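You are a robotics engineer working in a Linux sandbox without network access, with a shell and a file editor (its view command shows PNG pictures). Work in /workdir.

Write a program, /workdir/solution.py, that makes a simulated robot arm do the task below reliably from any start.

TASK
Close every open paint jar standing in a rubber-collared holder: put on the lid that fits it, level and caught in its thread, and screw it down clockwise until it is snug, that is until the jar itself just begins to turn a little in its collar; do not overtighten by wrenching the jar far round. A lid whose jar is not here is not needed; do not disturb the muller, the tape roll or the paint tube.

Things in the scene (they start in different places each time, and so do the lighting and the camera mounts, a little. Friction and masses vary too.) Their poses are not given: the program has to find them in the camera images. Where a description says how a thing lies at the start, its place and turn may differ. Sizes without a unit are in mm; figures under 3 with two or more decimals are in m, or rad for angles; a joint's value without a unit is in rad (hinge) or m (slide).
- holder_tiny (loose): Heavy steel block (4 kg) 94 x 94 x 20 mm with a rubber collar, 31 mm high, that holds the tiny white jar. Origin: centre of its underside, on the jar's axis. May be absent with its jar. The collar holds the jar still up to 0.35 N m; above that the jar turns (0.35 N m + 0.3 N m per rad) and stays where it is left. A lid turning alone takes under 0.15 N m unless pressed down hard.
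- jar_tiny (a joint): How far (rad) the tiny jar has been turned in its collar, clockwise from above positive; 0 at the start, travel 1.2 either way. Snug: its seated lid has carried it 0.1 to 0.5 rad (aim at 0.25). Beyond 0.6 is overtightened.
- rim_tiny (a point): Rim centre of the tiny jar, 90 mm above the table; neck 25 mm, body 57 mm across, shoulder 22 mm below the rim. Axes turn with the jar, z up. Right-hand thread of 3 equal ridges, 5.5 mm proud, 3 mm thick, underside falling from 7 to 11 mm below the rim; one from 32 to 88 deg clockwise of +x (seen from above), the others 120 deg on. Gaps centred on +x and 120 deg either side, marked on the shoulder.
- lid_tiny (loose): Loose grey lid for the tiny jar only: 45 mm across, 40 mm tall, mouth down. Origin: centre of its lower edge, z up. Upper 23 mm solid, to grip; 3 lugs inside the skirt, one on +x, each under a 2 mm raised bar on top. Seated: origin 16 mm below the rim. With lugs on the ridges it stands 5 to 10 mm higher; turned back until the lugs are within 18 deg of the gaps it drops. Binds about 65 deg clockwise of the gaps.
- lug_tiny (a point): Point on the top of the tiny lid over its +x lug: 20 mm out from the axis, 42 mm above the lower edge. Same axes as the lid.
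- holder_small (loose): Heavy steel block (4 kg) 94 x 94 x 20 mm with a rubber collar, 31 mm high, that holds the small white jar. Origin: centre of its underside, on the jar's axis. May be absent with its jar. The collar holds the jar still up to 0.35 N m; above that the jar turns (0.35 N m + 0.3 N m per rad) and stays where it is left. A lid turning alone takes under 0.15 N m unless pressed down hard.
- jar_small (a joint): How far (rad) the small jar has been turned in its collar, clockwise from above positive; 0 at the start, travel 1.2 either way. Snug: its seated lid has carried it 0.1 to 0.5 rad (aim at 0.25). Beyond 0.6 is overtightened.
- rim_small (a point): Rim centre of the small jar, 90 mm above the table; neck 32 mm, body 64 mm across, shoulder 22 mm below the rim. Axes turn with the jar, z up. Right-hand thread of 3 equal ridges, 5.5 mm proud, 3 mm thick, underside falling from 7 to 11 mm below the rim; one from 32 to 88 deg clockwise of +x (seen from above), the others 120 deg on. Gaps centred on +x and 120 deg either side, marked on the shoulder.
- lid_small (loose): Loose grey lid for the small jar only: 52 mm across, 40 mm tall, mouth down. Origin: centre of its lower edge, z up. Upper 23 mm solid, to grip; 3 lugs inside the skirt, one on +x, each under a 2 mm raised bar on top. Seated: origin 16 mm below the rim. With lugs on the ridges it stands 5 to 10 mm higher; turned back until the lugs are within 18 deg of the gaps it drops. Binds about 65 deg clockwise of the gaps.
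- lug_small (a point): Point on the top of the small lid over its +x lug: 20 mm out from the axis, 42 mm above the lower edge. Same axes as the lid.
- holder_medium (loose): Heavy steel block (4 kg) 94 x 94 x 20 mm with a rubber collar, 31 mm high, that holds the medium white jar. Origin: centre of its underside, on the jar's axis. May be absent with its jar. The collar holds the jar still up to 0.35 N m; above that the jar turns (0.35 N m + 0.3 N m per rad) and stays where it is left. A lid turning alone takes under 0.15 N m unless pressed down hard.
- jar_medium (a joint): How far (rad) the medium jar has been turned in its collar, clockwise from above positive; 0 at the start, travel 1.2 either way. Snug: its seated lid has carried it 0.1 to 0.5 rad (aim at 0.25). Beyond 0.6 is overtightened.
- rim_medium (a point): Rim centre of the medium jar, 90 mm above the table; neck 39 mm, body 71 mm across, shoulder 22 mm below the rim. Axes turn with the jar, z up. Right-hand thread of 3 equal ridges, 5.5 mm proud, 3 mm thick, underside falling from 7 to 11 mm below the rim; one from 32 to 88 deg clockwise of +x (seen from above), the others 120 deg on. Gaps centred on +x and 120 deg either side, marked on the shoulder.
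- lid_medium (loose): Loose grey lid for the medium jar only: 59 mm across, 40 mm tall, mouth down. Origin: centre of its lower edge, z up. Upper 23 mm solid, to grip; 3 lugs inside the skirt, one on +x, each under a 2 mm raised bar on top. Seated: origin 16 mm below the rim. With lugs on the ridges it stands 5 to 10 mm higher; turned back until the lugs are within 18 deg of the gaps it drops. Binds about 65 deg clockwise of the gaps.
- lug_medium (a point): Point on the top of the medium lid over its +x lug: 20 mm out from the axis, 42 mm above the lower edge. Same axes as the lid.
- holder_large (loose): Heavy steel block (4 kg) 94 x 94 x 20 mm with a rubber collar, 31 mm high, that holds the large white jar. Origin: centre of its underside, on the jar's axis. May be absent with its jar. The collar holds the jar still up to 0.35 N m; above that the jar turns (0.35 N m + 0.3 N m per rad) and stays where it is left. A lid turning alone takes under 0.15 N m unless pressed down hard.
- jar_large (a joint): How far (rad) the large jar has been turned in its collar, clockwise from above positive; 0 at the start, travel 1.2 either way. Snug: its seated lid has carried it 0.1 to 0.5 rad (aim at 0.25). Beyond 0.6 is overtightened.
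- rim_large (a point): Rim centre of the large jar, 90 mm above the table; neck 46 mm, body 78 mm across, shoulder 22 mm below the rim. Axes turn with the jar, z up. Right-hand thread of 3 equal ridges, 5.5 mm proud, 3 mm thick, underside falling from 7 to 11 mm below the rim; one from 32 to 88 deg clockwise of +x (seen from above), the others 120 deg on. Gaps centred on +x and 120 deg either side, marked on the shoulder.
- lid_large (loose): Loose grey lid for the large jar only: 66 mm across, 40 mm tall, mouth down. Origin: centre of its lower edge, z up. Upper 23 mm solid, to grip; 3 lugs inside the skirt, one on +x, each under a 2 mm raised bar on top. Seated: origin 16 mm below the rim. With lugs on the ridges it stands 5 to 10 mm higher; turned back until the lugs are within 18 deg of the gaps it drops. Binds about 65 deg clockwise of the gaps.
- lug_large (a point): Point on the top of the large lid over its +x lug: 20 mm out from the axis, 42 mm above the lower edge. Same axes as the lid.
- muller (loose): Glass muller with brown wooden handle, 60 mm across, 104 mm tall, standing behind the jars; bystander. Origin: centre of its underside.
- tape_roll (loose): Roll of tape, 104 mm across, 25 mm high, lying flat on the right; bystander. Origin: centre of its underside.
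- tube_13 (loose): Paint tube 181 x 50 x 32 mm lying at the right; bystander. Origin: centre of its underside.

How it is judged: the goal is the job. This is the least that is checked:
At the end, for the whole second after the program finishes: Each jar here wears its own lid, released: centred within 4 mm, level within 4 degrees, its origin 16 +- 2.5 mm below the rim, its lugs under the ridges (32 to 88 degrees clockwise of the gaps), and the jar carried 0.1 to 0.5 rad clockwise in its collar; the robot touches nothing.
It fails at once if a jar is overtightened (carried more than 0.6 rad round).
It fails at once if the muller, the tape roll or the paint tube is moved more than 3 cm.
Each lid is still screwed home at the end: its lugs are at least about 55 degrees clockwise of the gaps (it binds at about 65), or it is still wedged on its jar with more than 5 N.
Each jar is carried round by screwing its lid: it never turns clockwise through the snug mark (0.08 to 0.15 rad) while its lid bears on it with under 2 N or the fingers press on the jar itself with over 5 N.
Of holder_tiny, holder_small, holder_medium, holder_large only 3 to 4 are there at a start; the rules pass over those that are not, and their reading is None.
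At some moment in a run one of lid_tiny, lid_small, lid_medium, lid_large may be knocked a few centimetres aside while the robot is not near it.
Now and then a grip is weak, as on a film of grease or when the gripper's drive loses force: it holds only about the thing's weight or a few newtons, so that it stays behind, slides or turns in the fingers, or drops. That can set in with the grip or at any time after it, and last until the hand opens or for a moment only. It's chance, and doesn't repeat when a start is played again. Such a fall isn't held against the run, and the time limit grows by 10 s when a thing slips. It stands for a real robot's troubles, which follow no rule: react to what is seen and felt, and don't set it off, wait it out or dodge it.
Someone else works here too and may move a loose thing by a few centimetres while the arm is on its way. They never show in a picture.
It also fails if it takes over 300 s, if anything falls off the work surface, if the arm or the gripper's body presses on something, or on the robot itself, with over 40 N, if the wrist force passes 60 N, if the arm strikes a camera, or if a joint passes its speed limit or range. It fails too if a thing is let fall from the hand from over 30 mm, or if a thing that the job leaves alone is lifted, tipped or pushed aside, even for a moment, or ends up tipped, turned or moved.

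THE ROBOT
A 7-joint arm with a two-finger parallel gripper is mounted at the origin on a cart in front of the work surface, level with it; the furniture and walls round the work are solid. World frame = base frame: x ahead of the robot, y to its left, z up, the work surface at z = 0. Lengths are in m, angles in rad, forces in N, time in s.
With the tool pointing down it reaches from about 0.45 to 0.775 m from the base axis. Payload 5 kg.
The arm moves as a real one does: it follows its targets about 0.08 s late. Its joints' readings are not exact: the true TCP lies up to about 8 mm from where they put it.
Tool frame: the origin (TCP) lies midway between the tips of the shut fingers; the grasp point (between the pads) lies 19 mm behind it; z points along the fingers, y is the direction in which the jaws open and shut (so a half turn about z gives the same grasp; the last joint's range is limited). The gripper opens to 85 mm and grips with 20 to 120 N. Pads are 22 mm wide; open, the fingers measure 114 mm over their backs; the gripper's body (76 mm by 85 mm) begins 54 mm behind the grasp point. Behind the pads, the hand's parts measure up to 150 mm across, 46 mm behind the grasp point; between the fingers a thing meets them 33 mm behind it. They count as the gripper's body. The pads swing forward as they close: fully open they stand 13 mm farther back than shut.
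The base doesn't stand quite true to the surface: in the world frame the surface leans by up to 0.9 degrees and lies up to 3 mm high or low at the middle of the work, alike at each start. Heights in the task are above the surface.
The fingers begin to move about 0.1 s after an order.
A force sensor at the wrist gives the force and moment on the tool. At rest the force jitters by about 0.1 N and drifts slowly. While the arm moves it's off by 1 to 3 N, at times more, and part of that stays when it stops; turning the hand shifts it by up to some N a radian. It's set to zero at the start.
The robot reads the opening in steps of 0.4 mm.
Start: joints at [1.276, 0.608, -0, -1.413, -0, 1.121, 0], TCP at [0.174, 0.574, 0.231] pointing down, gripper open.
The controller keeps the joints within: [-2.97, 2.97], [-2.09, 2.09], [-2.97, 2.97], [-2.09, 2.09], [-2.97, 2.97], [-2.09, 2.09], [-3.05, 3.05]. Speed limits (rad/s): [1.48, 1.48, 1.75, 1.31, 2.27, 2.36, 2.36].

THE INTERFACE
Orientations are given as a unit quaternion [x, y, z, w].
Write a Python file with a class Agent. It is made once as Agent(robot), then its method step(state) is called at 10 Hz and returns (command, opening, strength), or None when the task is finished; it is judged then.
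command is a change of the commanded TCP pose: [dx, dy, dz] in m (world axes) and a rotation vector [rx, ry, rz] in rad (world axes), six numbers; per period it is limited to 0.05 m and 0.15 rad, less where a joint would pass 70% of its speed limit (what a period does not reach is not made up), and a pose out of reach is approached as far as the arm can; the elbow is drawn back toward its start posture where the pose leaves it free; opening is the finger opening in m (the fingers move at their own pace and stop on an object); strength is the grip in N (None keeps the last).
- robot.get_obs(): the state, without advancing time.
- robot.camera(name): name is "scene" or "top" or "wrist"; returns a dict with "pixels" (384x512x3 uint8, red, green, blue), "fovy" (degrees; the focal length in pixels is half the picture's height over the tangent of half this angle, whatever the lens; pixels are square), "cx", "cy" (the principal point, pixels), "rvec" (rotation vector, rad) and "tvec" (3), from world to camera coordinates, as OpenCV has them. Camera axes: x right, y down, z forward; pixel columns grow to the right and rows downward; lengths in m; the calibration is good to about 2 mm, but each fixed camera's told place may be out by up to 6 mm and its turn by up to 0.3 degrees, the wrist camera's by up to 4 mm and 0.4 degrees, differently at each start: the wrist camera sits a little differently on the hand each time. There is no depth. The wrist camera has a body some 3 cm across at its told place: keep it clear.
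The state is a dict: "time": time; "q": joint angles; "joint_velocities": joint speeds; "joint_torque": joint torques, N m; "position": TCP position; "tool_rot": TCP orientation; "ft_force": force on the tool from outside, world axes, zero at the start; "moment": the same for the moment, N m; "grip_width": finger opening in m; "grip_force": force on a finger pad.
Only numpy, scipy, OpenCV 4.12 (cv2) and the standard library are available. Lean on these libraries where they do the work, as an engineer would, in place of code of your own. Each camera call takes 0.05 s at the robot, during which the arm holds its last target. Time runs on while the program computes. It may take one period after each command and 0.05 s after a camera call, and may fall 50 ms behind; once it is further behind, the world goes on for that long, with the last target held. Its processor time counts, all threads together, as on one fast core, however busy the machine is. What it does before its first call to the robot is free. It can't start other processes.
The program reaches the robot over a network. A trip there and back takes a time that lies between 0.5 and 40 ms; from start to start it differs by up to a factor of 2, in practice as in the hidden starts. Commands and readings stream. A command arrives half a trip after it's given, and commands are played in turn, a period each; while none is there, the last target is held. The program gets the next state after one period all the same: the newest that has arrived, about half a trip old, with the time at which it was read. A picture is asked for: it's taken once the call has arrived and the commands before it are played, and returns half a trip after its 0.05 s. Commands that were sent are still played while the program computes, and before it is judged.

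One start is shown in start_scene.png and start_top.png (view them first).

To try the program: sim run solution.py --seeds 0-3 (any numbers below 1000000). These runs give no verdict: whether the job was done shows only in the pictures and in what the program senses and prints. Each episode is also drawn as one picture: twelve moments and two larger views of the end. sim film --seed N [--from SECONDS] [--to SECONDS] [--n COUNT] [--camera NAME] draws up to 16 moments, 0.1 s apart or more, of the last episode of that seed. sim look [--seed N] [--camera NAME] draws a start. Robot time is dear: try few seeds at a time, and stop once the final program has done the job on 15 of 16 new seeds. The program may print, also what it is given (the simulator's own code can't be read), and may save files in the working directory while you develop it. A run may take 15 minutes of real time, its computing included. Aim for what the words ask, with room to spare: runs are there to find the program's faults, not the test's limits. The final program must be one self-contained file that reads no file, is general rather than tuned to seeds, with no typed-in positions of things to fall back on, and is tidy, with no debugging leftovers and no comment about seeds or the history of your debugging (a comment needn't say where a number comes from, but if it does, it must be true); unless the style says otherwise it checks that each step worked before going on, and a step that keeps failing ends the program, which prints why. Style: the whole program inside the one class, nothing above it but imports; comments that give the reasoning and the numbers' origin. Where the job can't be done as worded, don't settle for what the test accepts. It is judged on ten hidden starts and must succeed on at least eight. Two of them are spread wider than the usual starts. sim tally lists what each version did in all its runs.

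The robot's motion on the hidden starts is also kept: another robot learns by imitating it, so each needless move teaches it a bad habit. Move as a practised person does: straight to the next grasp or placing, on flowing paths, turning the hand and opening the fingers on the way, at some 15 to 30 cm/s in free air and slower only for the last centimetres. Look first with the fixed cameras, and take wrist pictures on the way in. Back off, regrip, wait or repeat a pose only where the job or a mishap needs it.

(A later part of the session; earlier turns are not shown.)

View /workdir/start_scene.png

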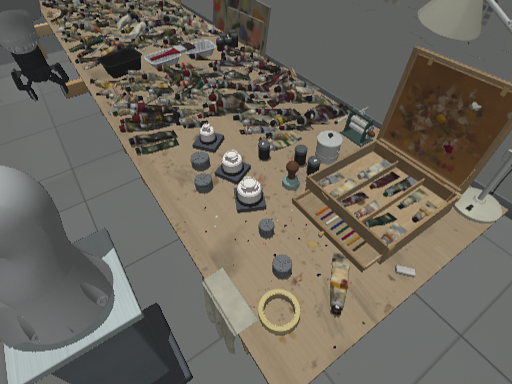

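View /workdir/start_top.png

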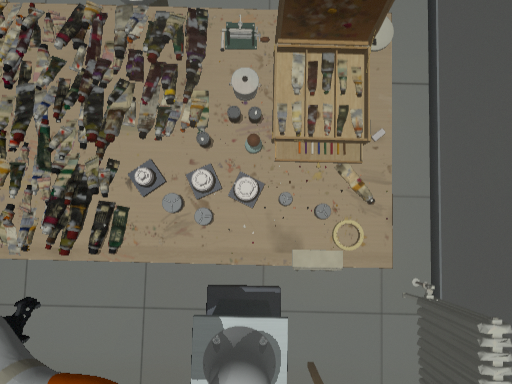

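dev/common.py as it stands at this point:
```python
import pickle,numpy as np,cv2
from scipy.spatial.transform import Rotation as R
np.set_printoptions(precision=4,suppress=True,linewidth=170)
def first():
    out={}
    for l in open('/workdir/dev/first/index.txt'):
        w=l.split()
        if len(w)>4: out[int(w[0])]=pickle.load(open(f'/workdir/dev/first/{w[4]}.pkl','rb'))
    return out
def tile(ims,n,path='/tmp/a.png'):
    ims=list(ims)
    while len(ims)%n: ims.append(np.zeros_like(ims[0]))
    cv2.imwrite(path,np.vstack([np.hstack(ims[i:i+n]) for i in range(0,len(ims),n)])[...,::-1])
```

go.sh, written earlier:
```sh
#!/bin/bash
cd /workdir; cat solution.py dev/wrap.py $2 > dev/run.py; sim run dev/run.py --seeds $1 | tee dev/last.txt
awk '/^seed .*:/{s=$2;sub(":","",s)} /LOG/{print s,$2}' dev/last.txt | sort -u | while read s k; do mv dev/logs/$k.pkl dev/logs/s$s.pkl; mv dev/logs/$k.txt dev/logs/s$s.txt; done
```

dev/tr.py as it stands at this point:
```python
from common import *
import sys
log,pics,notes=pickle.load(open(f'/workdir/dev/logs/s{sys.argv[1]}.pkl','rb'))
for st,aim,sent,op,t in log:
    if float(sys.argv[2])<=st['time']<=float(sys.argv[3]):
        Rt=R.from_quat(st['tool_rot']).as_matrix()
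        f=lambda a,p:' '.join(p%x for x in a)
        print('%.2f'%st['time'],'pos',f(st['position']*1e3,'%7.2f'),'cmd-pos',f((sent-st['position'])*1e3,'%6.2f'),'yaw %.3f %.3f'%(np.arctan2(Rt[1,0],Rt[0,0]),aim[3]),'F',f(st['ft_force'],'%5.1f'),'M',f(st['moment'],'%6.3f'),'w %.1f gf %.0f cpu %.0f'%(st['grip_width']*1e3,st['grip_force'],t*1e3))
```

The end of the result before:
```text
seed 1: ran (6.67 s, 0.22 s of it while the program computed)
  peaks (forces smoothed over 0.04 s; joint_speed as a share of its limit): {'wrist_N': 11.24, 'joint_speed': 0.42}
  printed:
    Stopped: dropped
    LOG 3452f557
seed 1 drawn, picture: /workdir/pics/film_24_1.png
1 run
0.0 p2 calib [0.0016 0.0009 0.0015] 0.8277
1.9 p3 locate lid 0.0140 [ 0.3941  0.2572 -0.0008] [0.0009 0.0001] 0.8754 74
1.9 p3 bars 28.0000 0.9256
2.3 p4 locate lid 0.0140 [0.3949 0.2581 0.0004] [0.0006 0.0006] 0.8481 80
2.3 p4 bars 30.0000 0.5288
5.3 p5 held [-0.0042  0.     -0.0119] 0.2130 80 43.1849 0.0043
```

```bash
cd /workdir/dev; python3 tr.py 1 2.8 6; cat > pics.py <<'E'
from common import *
import sys
log,pics,notes=pickle.load(open(f'/workdir/dev/logs/s{sys.argv[1]}.pkl','rb'))
ids=eval(sys.argv[2]); k=float(sys.argv[3]) if len(sys.argv)>3 else 1.25
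tile([cv2.putText(cv2.resize(pics[i][1]['pixels'],None,fx=k,fy=k,interpolation=cv2.INTER_CUBIC),str(i),(5,25),0,.8,(255,0,0),2) for i in ids],int(1950/512/k))
E
python3 pics.py 1 '[3,4,5]'
```

View /tmp/a.png

```text
2.88 pos  394.81  257.97   44.06 cmd-pos   0.08   0.09 -20.47 yaw 1.021 1.021 F  -0.8   0.0   0.1 M  0.005 -0.004  0.003 w 77.0 gf 0 cpu 0
2.98 pos  394.90  258.05   33.71 cmd-pos  -0.01   0.01 -18.45 yaw 1.021 1.021 F  -0.8  -0.2  -0.2 M  0.010  0.003  0.005 w 77.0 gf 0 cpu 0
3.08 pos  394.89  258.06   23.88 cmd-pos   0.00   0.00 -13.62 yaw 1.021 1.021 F  -0.6  -0.4  -0.7 M  0.006  0.002  0.007 w 77.0 gf 0 cpu 0
3.18 pos  394.88  258.05   15.81 cmd-pos   0.01   0.01  -7.22 yaw 1.021 1.021 F  -0.5  -0.3  -0.7 M  0.013  0.006  0.009 w 77.0 gf 0 cpu 0
3.28 pos  394.81  258.01   10.72 cmd-pos   0.08   0.05  -2.13 yaw 1.021 1.021 F  -0.4  -0.1  -0.9 M -0.004 -0.001 -0.000 w 77.0 gf 0 cpu 0
3.38 pos  394.83  258.02    8.80 cmd-pos   0.06   0.04  -0.21 yaw 1.021 1.021 F  -0.5  -0.4  -0.4 M  0.001 -0.002  0.000 w 77.0 gf 0 cpu 0
3.48 pos  394.86  258.04    8.57 cmd-pos   0.03   0.02   0.02 yaw 1.021 1.021 F  -0.5  -0.1   0.1 M -0.002 -0.003  0.007 w 67.8 gf 0 cpu 0
3.58 pos  394.99  258.05    8.72 cmd-pos  -0.10   0.01  -0.13 yaw 1.021 1.021 F  -1.9  -2.3  12.5 M -0.400  0.337  0.116 w 59.1 gf 19 cpu 0
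3.68 pos  395.00  258.05    8.76 cmd-pos  -0.10   0.01   4.36 yaw 1.021 1.021 F  -1.3  -2.1  11.1 M -0.355  0.266  0.111 w 59.1 gf 19 cpu 0
3.78 pos  394.83  258.01    9.20 cmd-pos   0.06   0.05  17.50 yaw 1.021 1.021 F  -0.5  -0.0  -1.9 M  0.005  0.000  0.010 w 58.7 gf 11 cpu 1
3.88 pos  394.73  257.98   14.23 cmd-pos   0.55  -0.40  35.02 yaw 1.021 0.946 F  -0.2  -0.7  -2.7 M -0.048 -0.069  0.006 w 59.1 gf 2 cpu 0
3.98 pos  394.81  257.90   27.71 cmd-pos   1.88  -2.07  48.45 yaw 1.019 0.825 F  -0.7  -0.2  -2.8 M -0.061 -0.087  0.003 w 59.1 gf 1 cpu 0
4.08 pos  395.40  257.39   49.59 cmd-pos   3.99  -4.89  53.20 yaw 1.004 0.703 F  -1.0  -0.2  -1.1 M  0.008  0.012  0.012 w 51.1 gf 0 cpu 0
4.18 pos  397.02  255.64   75.87 cmd-pos   8.16 -10.33  48.95 yaw 0.958 0.581 F  -1.3  -0.2  -0.0 M  0.021  0.013  0.004 w 35.4 gf 0 cpu 0
4.28 pos  400.04  252.09  101.97 cmd-pos  15.61 -19.74  36.01 yaw 0.874 0.460 F  -1.4   0.8   0.8 M  0.062  0.045  0.012 w 19.4 gf 0 cpu 0
4.38 pos  406.08  244.74  123.51 cmd-pos  24.44 -30.80  18.84 yaw 0.763 0.338 F  -2.1   1.4   3.0 M  0.078  0.052 -0.000 w 3.4 gf 0 cpu 0
4.48 pos  416.45  232.01  136.78 cmd-pos  31.13 -39.20   5.57 yaw 0.643 0.216 F  -2.6   1.4   2.7 M  0.077  0.065 -0.005 w 0.0 gf 0 cpu 0
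4.58 pos  430.95  214.02  141.80 cmd-pos  33.69 -42.34   0.55 yaw 0.522 0.095 F  -2.0  -0.3   1.9 M  0.030  0.027 -0.002 w 0.0 gf 0 cpu 0
4.68 pos  447.63  193.21  142.37 cmd-pos  34.07 -42.65  -0.02 yaw 0.400 -0.027 F  -1.6  -1.2  -0.3 M -0.006  0.008 -0.003 w 0.0 gf 0 cpu 0
4.78 pos  464.65  172.04  142.35 cmd-pos  34.11 -42.60  -0.00 yaw 0.278 -0.149 F  -2.4  -0.9  -0.1 M -0.009  0.014 -0.003 w 0.0 gf 0 cpu 0
4.88 pos  481.72  150.90  142.35 cmd-pos  34.11 -42.59  -0.00 yaw 0.156 -0.270 F  -2.6  -0.6   0.0 M -0.007  0.003  0.001 w 0.0 gf 0 cpu 0
4.98 pos  498.78  129.76  142.36 cmd-pos  34.10 -42.58  -0.01 yaw 0.035 -0.392 F  -3.7  -0.8   1.0 M -0.007  0.013 -0.014 w 0.0 gf 0 cpu 0
5.08 pos  515.85  108.64  142.36 cmd-pos  34.10 -42.58  -0.01 yaw -0.087 -0.514 F  -3.9   0.7   0.0 M -0.010  0.017 -0.025 w 0.0 gf 0 cpu 0
5.18 pos  532.91   87.50  142.36 cmd-pos  34.09 -42.57  -0.02 yaw -0.209 -0.635 F  -3.3   0.3   0.7 M -0.002  0.003 -0.023 w 0.0 gf 0 cpu 0
5.28 pos  549.98   66.37  142.37 cmd-pos  17.02 -21.44  -0.03 yaw -0.330 -0.635 F  -4.2   0.0  -0.5 M  0.004  0.008 -0.022 w 0.0 gf 0 cpu 20
```

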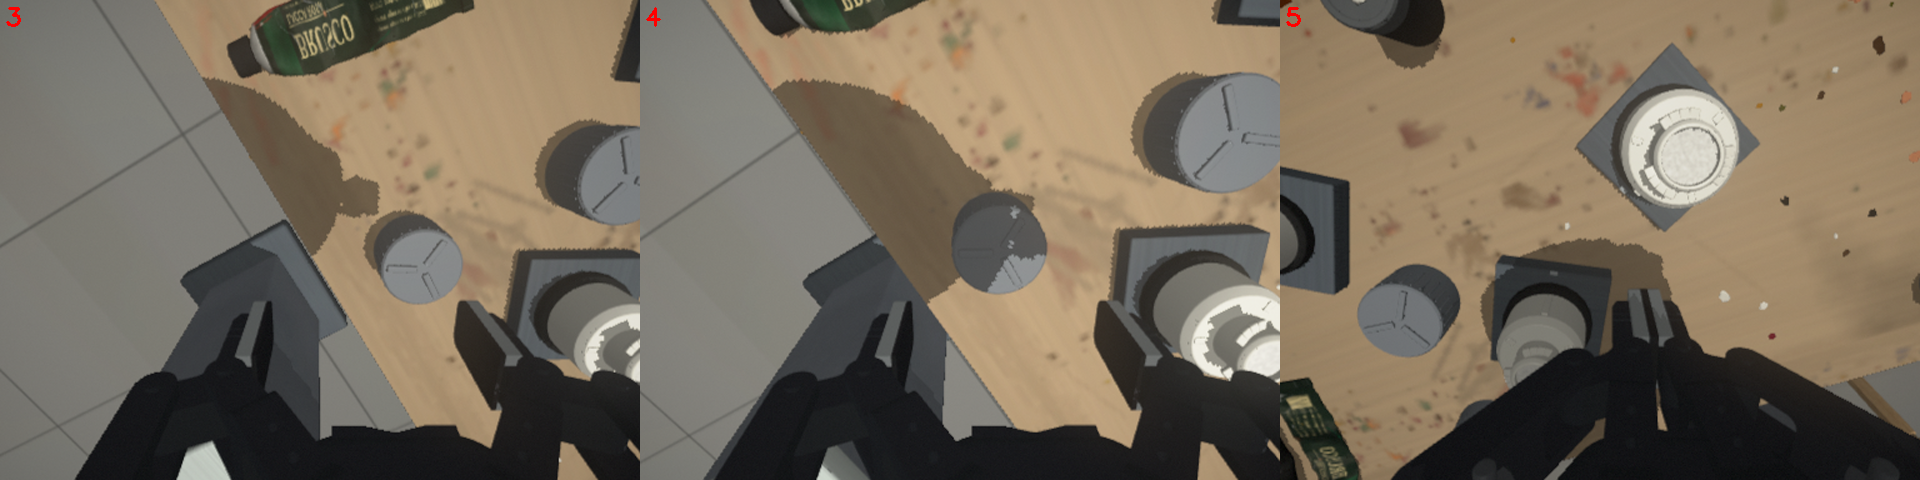

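```bash
cd /workdir; sim film --seed 1 --from 3.6 --to 4.7 --n 12 --camera wrist; dev/go.sh 1; cat dev/logs/s1.txt | tail -n +9
```

```text
picture: /workdir/pics/part_0_1.png
seed 1: ran (36.99 s, 0.26 s of it while the program computed)
  peaks (forces smoothed over 0.04 s; joint_speed as a share of its limit): {'wrist_N': 49.69, 'joint_speed': 0.6}
  printed:
    LOG 3452f557
    Closed 3 jars.
    LOG 3452f557
seed 1 drawn, picture: /workdir/pics/film_25_1.png
1 run
0.0 p2 calib [0.0016 0.0009 0.0015] 0.8190
2.0 p3 locate lid 0.0140 [ 0.3941  0.2572 -0.0008] [0.0009 0.    ] 0.8735 74
2.0 p3 bars 28.0000 0.9430
2.4 p4 locate lid 0.0140 [0.3949 0.2581 0.0004] [0.0007 0.0006] 0.8414 80
2.4 p4 bars 28.0000 0.6112
5.3 p5 held [-0.0007 -0.     -0.0077] 0.6964 80 -4.4836 0.7204
5.3 p5 locate jar 0.0140 [ 0.5981  0.0133 -0.001 ] [ 0.0016 -0.0014] 0.7720 118
5.3 p5 ticks [-0.16   -0.1582 -0.5618  0.8602]
5.8 p6 held [-0.001  -0.0001 -0.008 ] 0.7742 80 -5.2784 0.6532
5.8 p6 locate jar 0.0140 [ 0.5989  0.0138 -0.0011] [ 0.0001 -0.0002] 0.9522 110
5.8 p6 ticks [-0.16   -0.7437 -1.1223  0.8602]
7.6 p6 contact 0.0177 [-5.7459 -0.3746 27.26  ] [-0.1493  1.2419  0.0095]
7.9 p6 seated 0.0182 [-6.978  -0.5814 37.9647] [-0.2108  1.5407  0.0161]
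11.3 p6 tight 1.4300 0.0175 [2.5428 2.034  5.3902] [-0.2247 -0.1161  0.3804]
11.7 p7 inspect [-0.      0.001   0.0745] 0.9118 0.8865 85.2013 0.7148
12.8 p8 locate lid 0.0140 [ 0.5311 -0.2545  0.0034] [-0. -0.] 0.9555 60
12.8 p8 bars 88.0000 1.0383
13.1 p9 locate lid 0.0140 [ 0.5315 -0.2546  0.0031] [ 0.0005 -0.0011] 0.8538 80
13.1 p9 bars 90.0000 0.8611
16.3 p10 held [ 0.0005 -0.0001 -0.0098] 0.8646 80 -4.5678 0.6516
16.3 p10 locate jar 0.0140 [0.4944 0.1512 0.0001] [ 0.0012 -0.0004] 0.8830 113
16.3 p10 ticks [-0.16   -0.1273  1.2428 -0.68  ]
16.8 p11 held [ 0.0006 -0.0001 -0.0097] 0.8618 81 -3.1759 0.6650
16.8 p11 locate jar 0.0140 [0.4936 0.1509 0.0002] [ 0.0012 -0.0017] 0.9236 116
16.8 p11 ticks [-0.16   -0.6912  2.2251 -1.28  ]
18.5 p11 contact 0.0161 [-3.6288 -0.6286 20.5695] [-0.2543  0.7185 -0.0073]
18.8 p11 seated 0.0171 [-4.4566 -2.0578 27.4197] [-0.5769  0.9115  0.0364]
22.3 p11 tight 1.5100 0.0170 [2.6035 1.8015 3.6569] [-0.3647 -0.2621  0.2958]
22.7 p12 inspect [-0.0003  0.0008  0.0741] 0.8482 0.8760 89.2146 0.6603
24.1 p13 locate lid 0.0140 [ 0.4097 -0.1825  0.0035] [0.0006 0.0002] 0.8407 72
24.1 p13 bars 70.0000 0.9251
24.5 p14 locate lid 0.0140 [ 0.4103 -0.1828  0.0036] [-0.0002 -0.0004] 0.8092 81
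24.5 p14 bars 68.0000 0.3420
28.3 p15 held [ 0.0001 -0.0001 -0.0118] 0.9043 82 5.0523 0.6170
28.3 p15 locate jar 0.0140 [ 0.6408  0.3201 -0.0015] [ 0.0025 -0.0009] 0.9266 142
28.3 p15 ticks [-0.16   -0.746  -0.6791  1.0909]
28.8 p16 held [ 0.0001 -0.0001 -0.0118] 0.8299 81 5.3781 0.6458
28.8 p16 locate jar 0.0140 [ 0.6403  0.3196 -0.0017] [ 0.0015 -0.002 ] 0.8966 122
28.8 p16 ticks [-0.76   -0.746  -1.2699  2.1134]
30.6 p16 contact 0.0172 [-7.0295 -3.2306 30.2455] [-0.7964  1.5677 -0.005 ]
30.9 p16 seated 0.0180 [-4.2404 -1.6669 31.1484] [-0.5026  0.9654 -0.0293]
34.9 p16 tight 1.6100 0.0179 [1.0795 2.7736 3.0392] [-0.0316 -0.5243  0.4075]
35.3 p17 inspect [ 0.0003 -0.0002  0.0748] 0.8612 0.8910 84.8909 0.6157
```

View /workdir/pics/part_0_1.png

```bash
cd /workdir/dev; python3 tr.py 1 3.4 4.1; python3 tr.py 1 7.3 11.8; echo; python3 tr.py 1 18.3 22.6 | cut -c1-6,62-; echo;  python3 tr.py 1 30.4 35.2| cut -c1-6,62-;python3 pics.py 1 '[5,6,7,10,11,12,15,16,17]'
```

View /tmp/a.png

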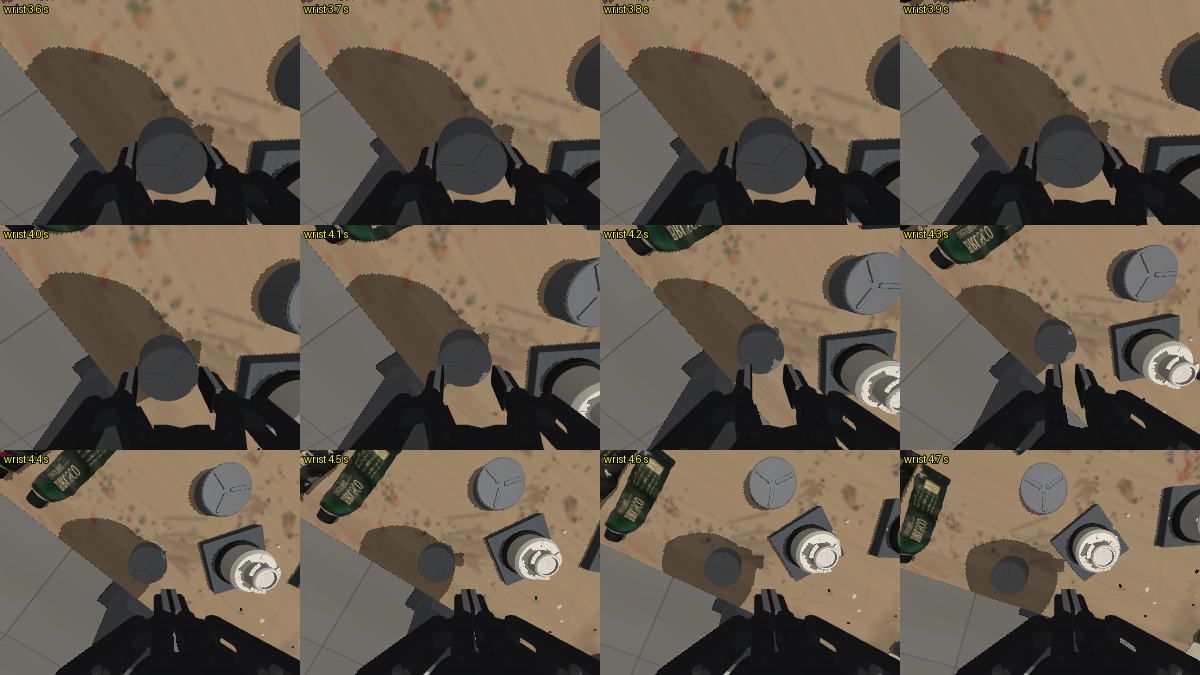

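```text
3.42 pos  394.83  258.02    8.80 cmd-pos   0.07   0.05  -0.20 yaw 1.021 1.021 F  -0.4  -0.1  -0.3 M  0.006 -0.007  0.005 w 77.0 gf 0 cpu 0
3.52 pos  394.87  258.04    8.58 cmd-pos   0.02   0.02   0.02 yaw 1.021 1.021 F  -0.5  -0.3   0.2 M  0.009 -0.006  0.004 w 67.8 gf 0 cpu 0
3.62 pos  394.99  258.07    8.73 cmd-pos  -0.10  -0.00  -0.14 yaw 1.021 1.021 F  -1.7  -2.3  12.6 M -0.401  0.349  0.115 w 59.1 gf 19 cpu 0
3.73 pos  394.99  258.06    8.76 cmd-pos  -0.10   0.00   4.36 yaw 1.021 1.021 F  -1.4  -2.1  11.1 M -0.345  0.282  0.109 w 59.1 gf 19 cpu 0
3.83 pos  394.84  258.02    9.21 cmd-pos   0.05   0.04  17.48 yaw 1.021 1.021 F  -0.5  -0.2  -2.3 M -0.008  0.006  0.002 w 58.3 gf 23 cpu 0
3.92 pos  394.69  257.98   14.22 cmd-pos   0.59  -0.40  35.04 yaw 1.021 0.948 F  -1.1  -0.4  -3.9 M -0.008  0.012  0.007 w 58.3 gf 23 cpu 0
4.03 pos  394.76  257.89   27.69 cmd-pos   1.93  -2.06  48.47 yaw 1.019 0.829 F  -1.6  -0.1  -3.7 M  0.000  0.022  0.007 w 58.3 gf 23 cpu 0
7.38 pos  599.81   13.29   82.55 cmd-pos   0.04  -0.00  -3.57 yaw -0.598 -0.598 F  -4.1   1.2  -0.9 M  0.008  0.008 -0.038 w 58.3 gf 23 cpu 0
7.47 pos  599.88   13.26   80.85 cmd-pos  -0.04   0.02  -3.67 yaw -0.598 -0.598 F  -4.3   0.9   2.7 M -0.082  0.076 -0.026 w 58.3 gf 24 cpu 0
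7.58 pos  599.96   13.24   79.26 cmd-pos  -0.20   0.04  -1.95 yaw -0.599 -0.598 F  -9.7   0.9  26.6 M -0.142  1.248 -0.024 w 58.3 gf 28 cpu 0
7.67 pos  600.16   13.20   78.62 cmd-pos  -0.63   0.07  -1.01 yaw -0.599 -0.598 F -17.0   0.7  51.3 M -0.252  2.793 -0.034 w 58.3 gf 31 cpu 0
7.78 pos  600.15   13.20   78.67 cmd-pos  -0.81   0.06  -0.82 yaw -0.599 -0.598 F -14.9   0.7  45.2 M -0.255  2.365 -0.030 w 58.3 gf 30 cpu 0
7.88 pos  600.07   13.20   78.81 cmd-pos  -0.88  -0.02  -0.75 yaw -0.599 -0.678 F -11.0   0.7  37.3 M -0.204  1.547 -0.018 w 58.3 gf 29 cpu 0
7.97 pos  600.02   13.22   79.04 cmd-pos  -0.92  -0.11  -0.79 yaw -0.610 -0.758 F  -7.7   1.1  34.8 M -0.162  0.893  0.278 w 57.9 gf 56 cpu 0
8.07 pos  600.17   13.12   79.15 cmd-pos  -1.12  -0.07  -0.76 yaw -0.679 -0.838 F  -3.4   1.3  27.6 M -0.189 -0.145  0.247 w 57.9 gf 58 cpu 0
8.18 pos  600.18   13.03   79.23 cmd-pos  -1.16  -0.04  -0.72 yaw -0.758 -0.918 F  -1.1   0.8  22.9 M -0.246 -0.552  0.202 w 57.9 gf 59 cpu 0
8.28 pos  600.08   12.95   79.28 cmd-pos  -1.09  -0.02  -0.67 yaw -0.838 -0.998 F  -1.2   0.9  20.0 M -0.287 -0.615  0.172 w 57.9 gf 60 cpu 0
8.38 pos  599.96   12.87   79.31 cmd-pos  -1.01   0.00  -0.60 yaw -0.918 -1.078 F  -1.1   0.9  18.5 M -0.317 -0.572  0.146 w 57.9 gf 60 cpu 0
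8.47 pos  599.85   12.80   79.33 cmd-pos  -0.93   0.03  -0.55 yaw -0.998 -1.158 F  -1.0   1.0  15.6 M -0.342 -0.537  0.131 w 57.9 gf 60 cpu 0
8.57 pos  599.74   12.74   79.35 cmd-pos  -0.86   0.05  -0.51 yaw -1.078 -1.238 F  -1.1   1.1  14.2 M -0.365 -0.505  0.106 w 57.9 gf 61 cpu 1
8.68 pos  599.63   12.67   79.36 cmd-pos  -0.81   0.08  -0.46 yaw -1.158 -1.318 F  -1.5   0.9  12.6 M -0.394 -0.484  0.090 w 57.9 gf 61 cpu 0
8.78 pos  599.54   12.62   79.38 cmd-pos  -0.77   0.10  -0.43 yaw -1.238 -1.398 F  -1.3   1.1  11.6 M -0.414 -0.476  0.084 w 57.9 gf 61 cpu 0
8.88 pos  599.44   12.58   79.39 cmd-pos  -0.68   0.14  -0.40 yaw -1.318 -1.428 F  -1.5   1.0  10.8 M -0.435 -0.452  0.062 w 57.9 gf 62 cpu 0
8.97 pos  599.35   12.55   79.40 cmd-pos  -0.61   0.16  -0.37 yaw -1.391 -1.458 F  -1.8   1.0   9.8 M -0.483 -0.428  0.044 w 57.9 gf 62 cpu 0
9.07 pos  599.32   12.48   79.42 cmd-pos  -0.59   0.22  -0.35 yaw -1.428 -1.488 F  -1.5   0.7   9.3 M -0.566 -0.428  0.050 w 57.9 gf 62 cpu 0
9.18 pos  599.28   12.53   79.43 cmd-pos  -0.55   0.16  -0.34 yaw -1.458 -1.518 F  -1.2   1.6   8.7 M -0.416 -0.438  0.020 w 57.9 gf 62 cpu 0
9.28 pos  599.23   12.52   79.45 cmd-pos  -0.52   0.17  -0.32 yaw -1.488 -1.548 F  -1.6   1.9   8.3 M -0.413 -0.385  0.026 w 57.9 gf 62 cpu 1
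9.38 pos  599.20   12.53   79.46 cmd-pos  -0.50   0.16  -0.31 yaw -1.518 -1.578 F  -1.7   1.7   7.7 M -0.308 -0.376  0.054 w 57.9 gf 62 cpu 0
9.47 pos  599.18   12.59   79.47 cmd-pos  -0.47   0.11  -0.29 yaw -1.548 -1.608 F  -1.2   2.8   6.8 M -0.171 -0.389  0.085 w 57.9 gf 62 cpu 0
9.57 pos  599.13   12.65   79.46 cmd-pos  -0.42   0.09  -0.27 yaw -1.578 -1.638 F  -1.1   3.8   6.5 M -0.060 -0.370  0.141 w 57.9 gf 62 cpu 0
9.68 pos  599.10   12.70   79.46 cmd-pos  -0.38   0.06  -0.25 yaw -1.608 -1.668 F  -0.9   3.8   5.2 M  0.000 -0.347  0.230 w 57.9 gf 63 cpu 0
9.78 pos  599.07   12.75   79.44 cmd-pos  -0.35   0.04  -0.23 yaw -1.638 -1.698 F  -1.2   3.9   4.8 M  0.013 -0.361  0.277 w 57.9 gf 63 cpu 1
9.88 pos  599.07   12.78   79.44 cmd-pos  -0.34   0.04  -0.22 yaw -1.668 -1.728 F  -0.9   3.9   4.5 M  0.014 -0.364  0.303 w 57.9 gf 63 cpu 0
9.97 pos  599.07   12.81   79.44 cmd-pos  -0.34   0.05  -0.22 yaw -1.698 -1.758 F  -1.0   4.0   4.0 M  0.002 -0.362  0.307 w 57.9 gf 63 cpu 0
10.07 pos  599.07   12.84   79.45 cmd-pos  -0.32   0.06  -0.22 yaw -1.728 -1.788 F  -0.6   3.9   4.3 M -0.018 -0.346  0.316 w 57.9 gf 63 cpu 0
10.18 pos  599.08   12.87   79.45 cmd-pos  -0.32   0.07  -0.21 yaw -1.758 -1.818 F  -0.8   4.0   4.5 M -0.028 -0.335  0.321 w 57.9 gf 63 cpu 0
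10.28 pos  599.08   12.90   79.45 cmd-pos  -0.31   0.07  -0.21 yaw -1.788 -1.848 F  -0.8   3.5   4.2 M -0.059 -0.312  0.330 w 57.9 gf 63 cpu 0
10.38 pos  599.09   12.92   79.46 cmd-pos  -0.31   0.08  -0.21 yaw -1.818 -1.878 F  -0.7   3.8   4.1 M -0.064 -0.310  0.322 w 57.9 gf 63 cpu 0
10.47 pos  599.10   12.93   79.46 cmd-pos  -0.30   0.11  -0.21 yaw -1.848 -1.908 F  -0.6   3.5   3.8 M -0.127 -0.304  0.334 w 57.9 gf 63 cpu 0
10.57 pos  599.10   12.92   79.46 cmd-pos  -0.30   0.15  -0.21 yaw -1.878 -1.938 F  -0.8   3.1   3.8 M -0.217 -0.307  0.344 w 57.9 gf 63 cpu 0
10.68 pos  599.11   12.95   79.46 cmd-pos  -0.30   0.14  -0.20 yaw -1.908 -1.968 F  -0.9   2.8   4.0 M -0.263 -0.295  0.362 w 57.9 gf 63 cpu 0
10.78 pos  599.12   12.97   79.46 cmd-pos  -0.30   0.15  -0.20 yaw -1.938 -1.998 F  -0.8   3.2   3.8 M -0.256 -0.290  0.366 w 57.9 gf 63 cpu 0
10.88 pos  599.13   13.00   79.46 cmd-pos  -0.30   0.15  -0.20 yaw -1.968 -2.028 F  -0.6   3.1   3.9 M -0.274 -0.285  0.370 w 57.9 gf 63 cpu 0
10.97 pos  599.13   13.02   79.46 cmd-pos  -0.26   0.15  -0.20 yaw -1.998 -2.028 F  -0.4   2.9   4.2 M -0.281 -0.290  0.375 w 57.9 gf 63 cpu 0
11.07 pos  599.14   13.12   79.46 cmd-pos  -0.22   0.09  -0.19 yaw -2.024 -2.028 F  -0.7   3.6   3.9 M -0.147 -0.270  0.372 w 57.9 gf 63 cpu 0
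11.18 pos  599.15   13.13   79.46 cmd-pos  -0.20   0.10  -0.19 yaw -2.028 -2.028 F  -0.9   3.4   4.2 M -0.182 -0.192  0.351 w 57.9 gf 63 cpu 0
11.28 pos  599.18   13.14   79.47 cmd-pos  -0.22   0.09  -0.20 yaw -2.028 -2.028 F  -1.5   3.3   4.7 M -0.217 -0.110  0.347 w 57.9 gf 63 cpu 0
11.38 pos  599.19   13.14   79.49 cmd-pos  -0.24   0.09  -0.21 yaw -2.028 -2.028 F  -1.5   3.2   5.3 M -0.239 -0.052  0.341 w 57.9 gf 63 cpu 0
11.47 pos  598.96   13.21   79.28 cmd-pos  -0.01   0.01   4.56 yaw -2.028 -2.028 F  -2.7   4.3   0.0 M  0.031  0.004 -0.082 w 67.1 gf 0 cpu 0
11.57 pos  598.85   13.24   79.84 cmd-pos   0.10  -0.01  17.68 yaw -2.028 -2.028 F  -2.7   4.3  -1.2 M  0.034  0.004 -0.084 w 77.0 gf 0 cpu 0
11.68 pos  598.74   13.25   84.88 cmd-pos  -1.07  -4.49  30.88 yaw -2.028 -1.976 F  -3.1   4.0  -2.6 M  0.026  0.005 -0.093 w 77.0 gf 0 cpu 46

18.39 9 yaw -0.431 -0.431 F  -3.5   0.7  -0.9 M  0.006  0.011 -0.026 w 51.4 gf 21 cpu 0
18.49 0 yaw -0.431 -0.431 F  -7.2  -0.1  19.7 M -0.237  0.725 -0.032 w 51.4 gf 23 cpu 0
18.59 9 yaw -0.431 -0.431 F -10.5  -2.1  35.7 M -0.709  1.387  0.026 w 51.4 gf 25 cpu 0
18.69 4 yaw -0.431 -0.431 F  -9.9  -2.2  32.3 M -0.741  1.331  0.011 w 51.4 gf 25 cpu 0
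18.79 0 yaw -0.431 -0.511 F  -8.1  -1.5  26.5 M -0.559  0.918  0.012 w 51.4 gf 24 cpu 1
18.89 4 yaw -0.443 -0.591 F  -6.7  -0.8  25.9 M -0.396  0.586  0.157 w 51.1 gf 58 cpu 0
18.99 2 yaw -0.512 -0.671 F  -3.4   0.6  19.3 M -0.211 -0.120  0.120 w 50.7 gf 59 cpu 0
19.09 2 yaw -0.591 -0.751 F  -2.0   0.6  15.2 M -0.172 -0.380  0.090 w 50.7 gf 59 cpu 0
19.19 9 yaw -0.671 -0.831 F  -2.1   0.6  12.7 M -0.173 -0.420  0.071 w 50.7 gf 60 cpu 0
19.29 6 yaw -0.751 -0.911 F  -1.9   0.9  10.5 M -0.200 -0.373  0.059 w 50.7 gf 60 cpu 0
19.39 3 yaw -0.831 -0.991 F  -2.1   0.3   9.4 M -0.220 -0.319  0.036 w 50.7 gf 60 cpu 0
19.49 0 yaw -0.911 -1.071 F  -2.5   1.0   8.3 M -0.261 -0.317  0.027 w 50.7 gf 61 cpu 1
19.59 8 yaw -0.991 -1.151 F  -2.7   0.8   7.0 M -0.264 -0.297  0.005 w 50.7 gf 61 cpu 0
19.69 6 yaw -1.071 -1.231 F  -3.0   0.9   6.4 M -0.269 -0.270  0.003 w 50.7 gf 61 cpu 0
19.79 4 yaw -1.151 -1.311 F  -2.2   0.9   5.3 M -0.289 -0.260 -0.016 w 50.7 gf 61 cpu 0
19.89 3 yaw -1.231 -1.341 F  -2.8   2.0   4.6 M -0.263 -0.224 -0.015 w 50.7 gf 61 cpu 0
19.99 2 yaw -1.304 -1.371 F  -3.0   1.5   4.0 M -0.288 -0.195 -0.031 w 50.7 gf 61 cpu 0
20.09 2 yaw -1.341 -1.401 F  -2.7   2.3   3.2 M -0.204 -0.225 -0.016 w 50.7 gf 62 cpu 0
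20.19 2 yaw -1.371 -1.431 F  -2.3   3.2   2.6 M -0.015 -0.315  0.018 w 50.7 gf 62 cpu 0
20.29 2 yaw -1.401 -1.461 F  -1.8   3.8   1.1 M  0.105 -0.334  0.047 w 50.7 gf 62 cpu 0
20.39 1 yaw -1.431 -1.491 F  -1.6   4.0   0.8 M  0.203 -0.324  0.087 w 50.7 gf 62 cpu 0
20.49 0 yaw -1.461 -1.521 F  -1.6   4.5  -0.3 M  0.257 -0.322  0.160 w 50.7 gf 62 cpu 0
20.59 9 yaw -1.491 -1.551 F  -1.5   4.2  -0.9 M  0.291 -0.353  0.245 w 50.7 gf 62 cpu 0
20.69 8 yaw -1.521 -1.581 F  -1.4   4.4  -1.2 M  0.269 -0.350  0.281 w 50.7 gf 62 cpu 0
20.79 9 yaw -1.551 -1.611 F  -1.4   4.7  -0.8 M  0.257 -0.355  0.292 w 50.7 gf 62 cpu 0
20.89 9 yaw -1.581 -1.641 F  -1.6   3.9  -0.7 M  0.196 -0.332  0.304 w 50.7 gf 62 cpu 0
20.99 9 yaw -1.611 -1.671 F  -1.3   4.2  -0.3 M  0.129 -0.308  0.316 w 50.7 gf 62 cpu 0
21.09 0 yaw -1.641 -1.701 F  -1.2   4.0  -0.0 M  0.113 -0.336  0.321 w 50.7 gf 62 cpu 0
21.19 0 yaw -1.671 -1.731 F  -1.2   4.1  -0.0 M  0.071 -0.319  0.331 w 50.7 gf 62 cpu 0
21.29 0 yaw -1.701 -1.761 F  -1.1   4.0   0.7 M  0.023 -0.317  0.336 w 50.7 gf 63 cpu 1
21.39 0 yaw -1.731 -1.791 F  -1.5   3.5   1.0 M -0.024 -0.308  0.342 w 50.7 gf 63 cpu 0
21.49 0 yaw -1.761 -1.821 F  -1.2   3.5   0.5 M -0.049 -0.340  0.350 w 50.7 gf 63 cpu 0
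21.59 0 yaw -1.791 -1.851 F  -0.9   3.4   0.9 M -0.086 -0.342  0.362 w 50.7 gf 63 cpu 0
21.69 1 yaw -1.821 -1.881 F  -0.9   3.5   1.5 M -0.124 -0.352  0.362 w 50.7 gf 63 cpu 0
21.79 1 yaw -1.851 -1.911 F  -0.6   3.5   1.2 M -0.147 -0.351  0.372 w 50.7 gf 63 cpu 1
21.89 1 yaw -1.881 -1.941 F  -1.1   2.8   1.4 M -0.190 -0.344  0.387 w 50.7 gf 63 cpu 1
21.99 1 yaw -1.911 -1.941 F  -0.9   2.8   1.6 M -0.228 -0.344  0.390 w 50.7 gf 63 cpu 1
22.09 0 yaw -1.937 -1.941 F  -0.4   2.3   1.9 M -0.402 -0.376  0.379 w 50.7 gf 63 cpu 0
22.19 1 yaw -1.941 -1.941 F  -0.6   2.5   2.2 M -0.354 -0.354  0.391 w 50.7 gf 63 cpu 0
22.29 1 yaw -1.941 -1.941 F  -1.0   2.4   2.8 M -0.347 -0.256  0.271 w 50.7 gf 63 cpu 0
22.39 1 yaw -1.941 -1.941 F  -1.3   2.2   3.3 M -0.380 -0.197  0.269 w 50.7 gf 63 cpu 0
22.49 8 yaw -1.941 -1.941 F  -3.1   4.3   0.3 M  0.034  0.020 -0.081 w 60.2 gf 0 cpu 0
22.59 5 yaw -1.941 -1.941 F  -2.8   4.5  -0.7 M  0.024  0.017 -0.083 w 70.1 gf 0 cpu 0

30.49 7 yaw 0.427 0.427 F  -2.2  -0.6   3.1 M -0.034  0.094 -0.001 w 44.6 gf 21 cpu 0
30.59 1 yaw 0.427 0.427 F  -9.3  -4.0  29.4 M -0.791  1.565 -0.012 w 44.6 gf 23 cpu 0
30.69 5 yaw 0.427 0.427 F  -9.1  -3.8  36.9 M -0.803  1.491 -0.058 w 44.6 gf 26 cpu 0
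30.79 8 yaw 0.427 0.427 F  -8.4  -3.5  34.1 M -0.718  1.331 -0.036 w 44.6 gf 26 cpu 0
30.89 1 yaw 0.427 0.347 F  -6.5  -2.4  30.3 M -0.497  0.962 -0.036 w 44.6 gf 26 cpu 0
30.99 1 yaw 0.415 0.267 F  -5.5  -2.3  29.4 M -0.348  0.800  0.148 w 43.8 gf 57 cpu 0
31.09 3 yaw 0.347 0.187 F  -3.2  -0.8  25.2 M -0.178  0.291  0.119 w 43.8 gf 57 cpu 0
31.19 5 yaw 0.268 0.107 F  -2.4  -0.1  22.1 M -0.049  0.021  0.104 w 43.8 gf 58 cpu 0
31.29 7 yaw 0.188 0.027 F  -2.2   0.3  19.8 M  0.013 -0.060  0.085 w 43.8 gf 58 cpu 0
31.39 9 yaw 0.108 -0.053 F  -2.6   0.5  18.1 M  0.024 -0.088  0.085 w 43.8 gf 58 cpu 0
31.49 2 yaw 0.028 -0.133 F  -2.6   0.4  16.0 M  0.024 -0.096  0.070 w 43.8 gf 59 cpu 0
31.59 6 yaw -0.052 -0.213 F  -2.4   0.4  14.2 M  0.006 -0.099  0.056 w 43.8 gf 59 cpu 0
31.69 0 yaw -0.132 -0.293 F  -3.2  -0.1  12.8 M -0.037 -0.075  0.056 w 43.8 gf 59 cpu 0
31.79 4 yaw -0.212 -0.373 F  -3.2  -0.2  12.5 M -0.088 -0.028  0.040 w 43.8 gf 59 cpu 0
31.89 0 yaw -0.292 -0.403 F  -3.0   0.3  10.8 M -0.093 -0.041  0.042 w 43.8 gf 59 cpu 0
31.99 6 yaw -0.365 -0.433 F  -3.5   0.0   9.9 M -0.141 -0.064  0.022 w 43.8 gf 59 cpu 0
32.09 4 yaw -0.402 -0.463 F  -3.4   0.4   9.1 M -0.098 -0.069  0.008 w 43.8 gf 60 cpu 0
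32.19 1 yaw -0.433 -0.493 F  -3.4   0.3   8.8 M -0.106 -0.072  0.013 w 43.8 gf 60 cpu 0
32.29 8 yaw -0.463 -0.523 F  -3.3   0.3   8.4 M -0.108 -0.067  0.013 w 43.8 gf 60 cpu 0
32.39 7 yaw -0.493 -0.553 F  -3.2   0.5   7.5 M -0.125 -0.057  0.015 w 43.8 gf 60 cpu 0
32.49 5 yaw -0.523 -0.583 F  -3.7   0.7   7.3 M -0.130 -0.065  0.010 w 43.8 gf 60 cpu 0
32.59 3 yaw -0.553 -0.613 F  -3.5   0.4   6.7 M -0.137 -0.065  0.002 w 43.8 gf 60 cpu 0
32.69 1 yaw -0.583 -0.643 F  -3.5   0.5   6.4 M -0.137 -0.101  0.008 w 43.8 gf 60 cpu 0
32.79 0 yaw -0.613 -0.673 F  -3.2   1.0   5.8 M -0.080 -0.181  0.029 w 43.8 gf 60 cpu 0
32.89 8 yaw -0.643 -0.703 F  -2.5   1.5   5.1 M  0.014 -0.249  0.054 w 43.8 gf 60 cpu 0
32.99 6 yaw -0.673 -0.733 F  -2.7   2.1   4.2 M  0.132 -0.301  0.094 w 43.8 gf 60 cpu 1
33.09 5 yaw -0.703 -0.763 F  -2.3   2.1   2.9 M  0.262 -0.348  0.133 w 43.8 gf 60 cpu 0
33.19 3 yaw -0.733 -0.793 F  -1.7   3.0   2.1 M  0.356 -0.427  0.212 w 43.8 gf 61 cpu 0
33.29 0 yaw -0.762 -0.823 F  -1.2   3.3   1.5 M  0.426 -0.483  0.286 w 43.8 gf 61 cpu 0
33.39 9 yaw -0.792 -0.853 F  -1.4   3.4   0.6 M  0.451 -0.482  0.326 w 43.8 gf 61 cpu 0
33.49 9 yaw -0.822 -0.883 F  -1.6   3.6   1.1 M  0.410 -0.479  0.324 w 43.8 gf 61 cpu 0
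33.59 8 yaw -0.852 -0.913 F  -1.9   3.7   1.2 M  0.411 -0.432  0.326 w 43.8 gf 61 cpu 0
33.69 8 yaw -0.882 -0.943 F  -1.5   3.7   1.5 M  0.362 -0.410  0.343 w 43.8 gf 61 cpu 0
33.79 8 yaw -0.912 -0.973 F  -1.3   3.2   1.2 M  0.310 -0.451  0.355 w 43.8 gf 61 cpu 0
33.89 8 yaw -0.942 -1.003 F  -1.5   2.9   1.3 M  0.275 -0.449  0.352 w 43.8 gf 61 cpu 0
33.99 8 yaw -0.972 -1.033 F  -1.4   2.8   1.6 M  0.287 -0.414  0.363 w 43.8 gf 61 cpu 0
34.09 8 yaw -1.002 -1.063 F  -1.9   3.1   1.4 M  0.271 -0.403  0.373 w 43.8 gf 61 cpu 0
34.19 8 yaw -1.032 -1.093 F  -1.9   3.0   1.4 M  0.259 -0.415  0.379 w 43.8 gf 61 cpu 0
34.29 9 yaw -1.062 -1.123 F  -1.7   3.0   1.4 M  0.258 -0.436  0.378 w 43.8 gf 61 cpu 1
34.39 9 yaw -1.092 -1.153 F  -1.7   3.2   1.3 M  0.235 -0.468  0.380 w 43.8 gf 61 cpu 0
34.49 9 yaw -1.122 -1.183 F  -1.5   3.3   1.5 M  0.216 -0.464  0.400 w 43.8 gf 61 cpu 0
34.59 9 yaw -1.152 -1.183 F  -1.3   3.0   1.7 M  0.177 -0.475  0.407 w 43.8 gf 61 cpu 0
34.69 9 yaw -1.178 -1.183 F  -1.1   2.5   1.8 M  0.052 -0.528  0.403 w 43.8 gf 61 cpu 0
34.79 0 yaw -1.182 -1.183 F  -1.1   2.3   1.9 M  0.025 -0.545  0.407 w 43.8 gf 61 cpu 0
34.89 0 yaw -1.183 -1.183 F  -1.2   2.0   2.2 M -0.026 -0.527  0.401 w 43.8 gf 61 cpu 0
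34.99 0 yaw -1.183 -1.183 F  -1.3   1.8   2.6 M -0.075 -0.485  0.399 w 43.8 gf 61 cpu 0
35.09 4 yaw -1.183 -1.183 F  -4.1   2.7   0.1 M  0.014  0.016 -0.067 w 53.3 gf 0 cpu 0
35.19 5 yaw -1.183 -1.183 F  -4.1   2.6  -1.2 M  0.011  0.016 -0.064 w 62.9 gf 0 cpu 0
```

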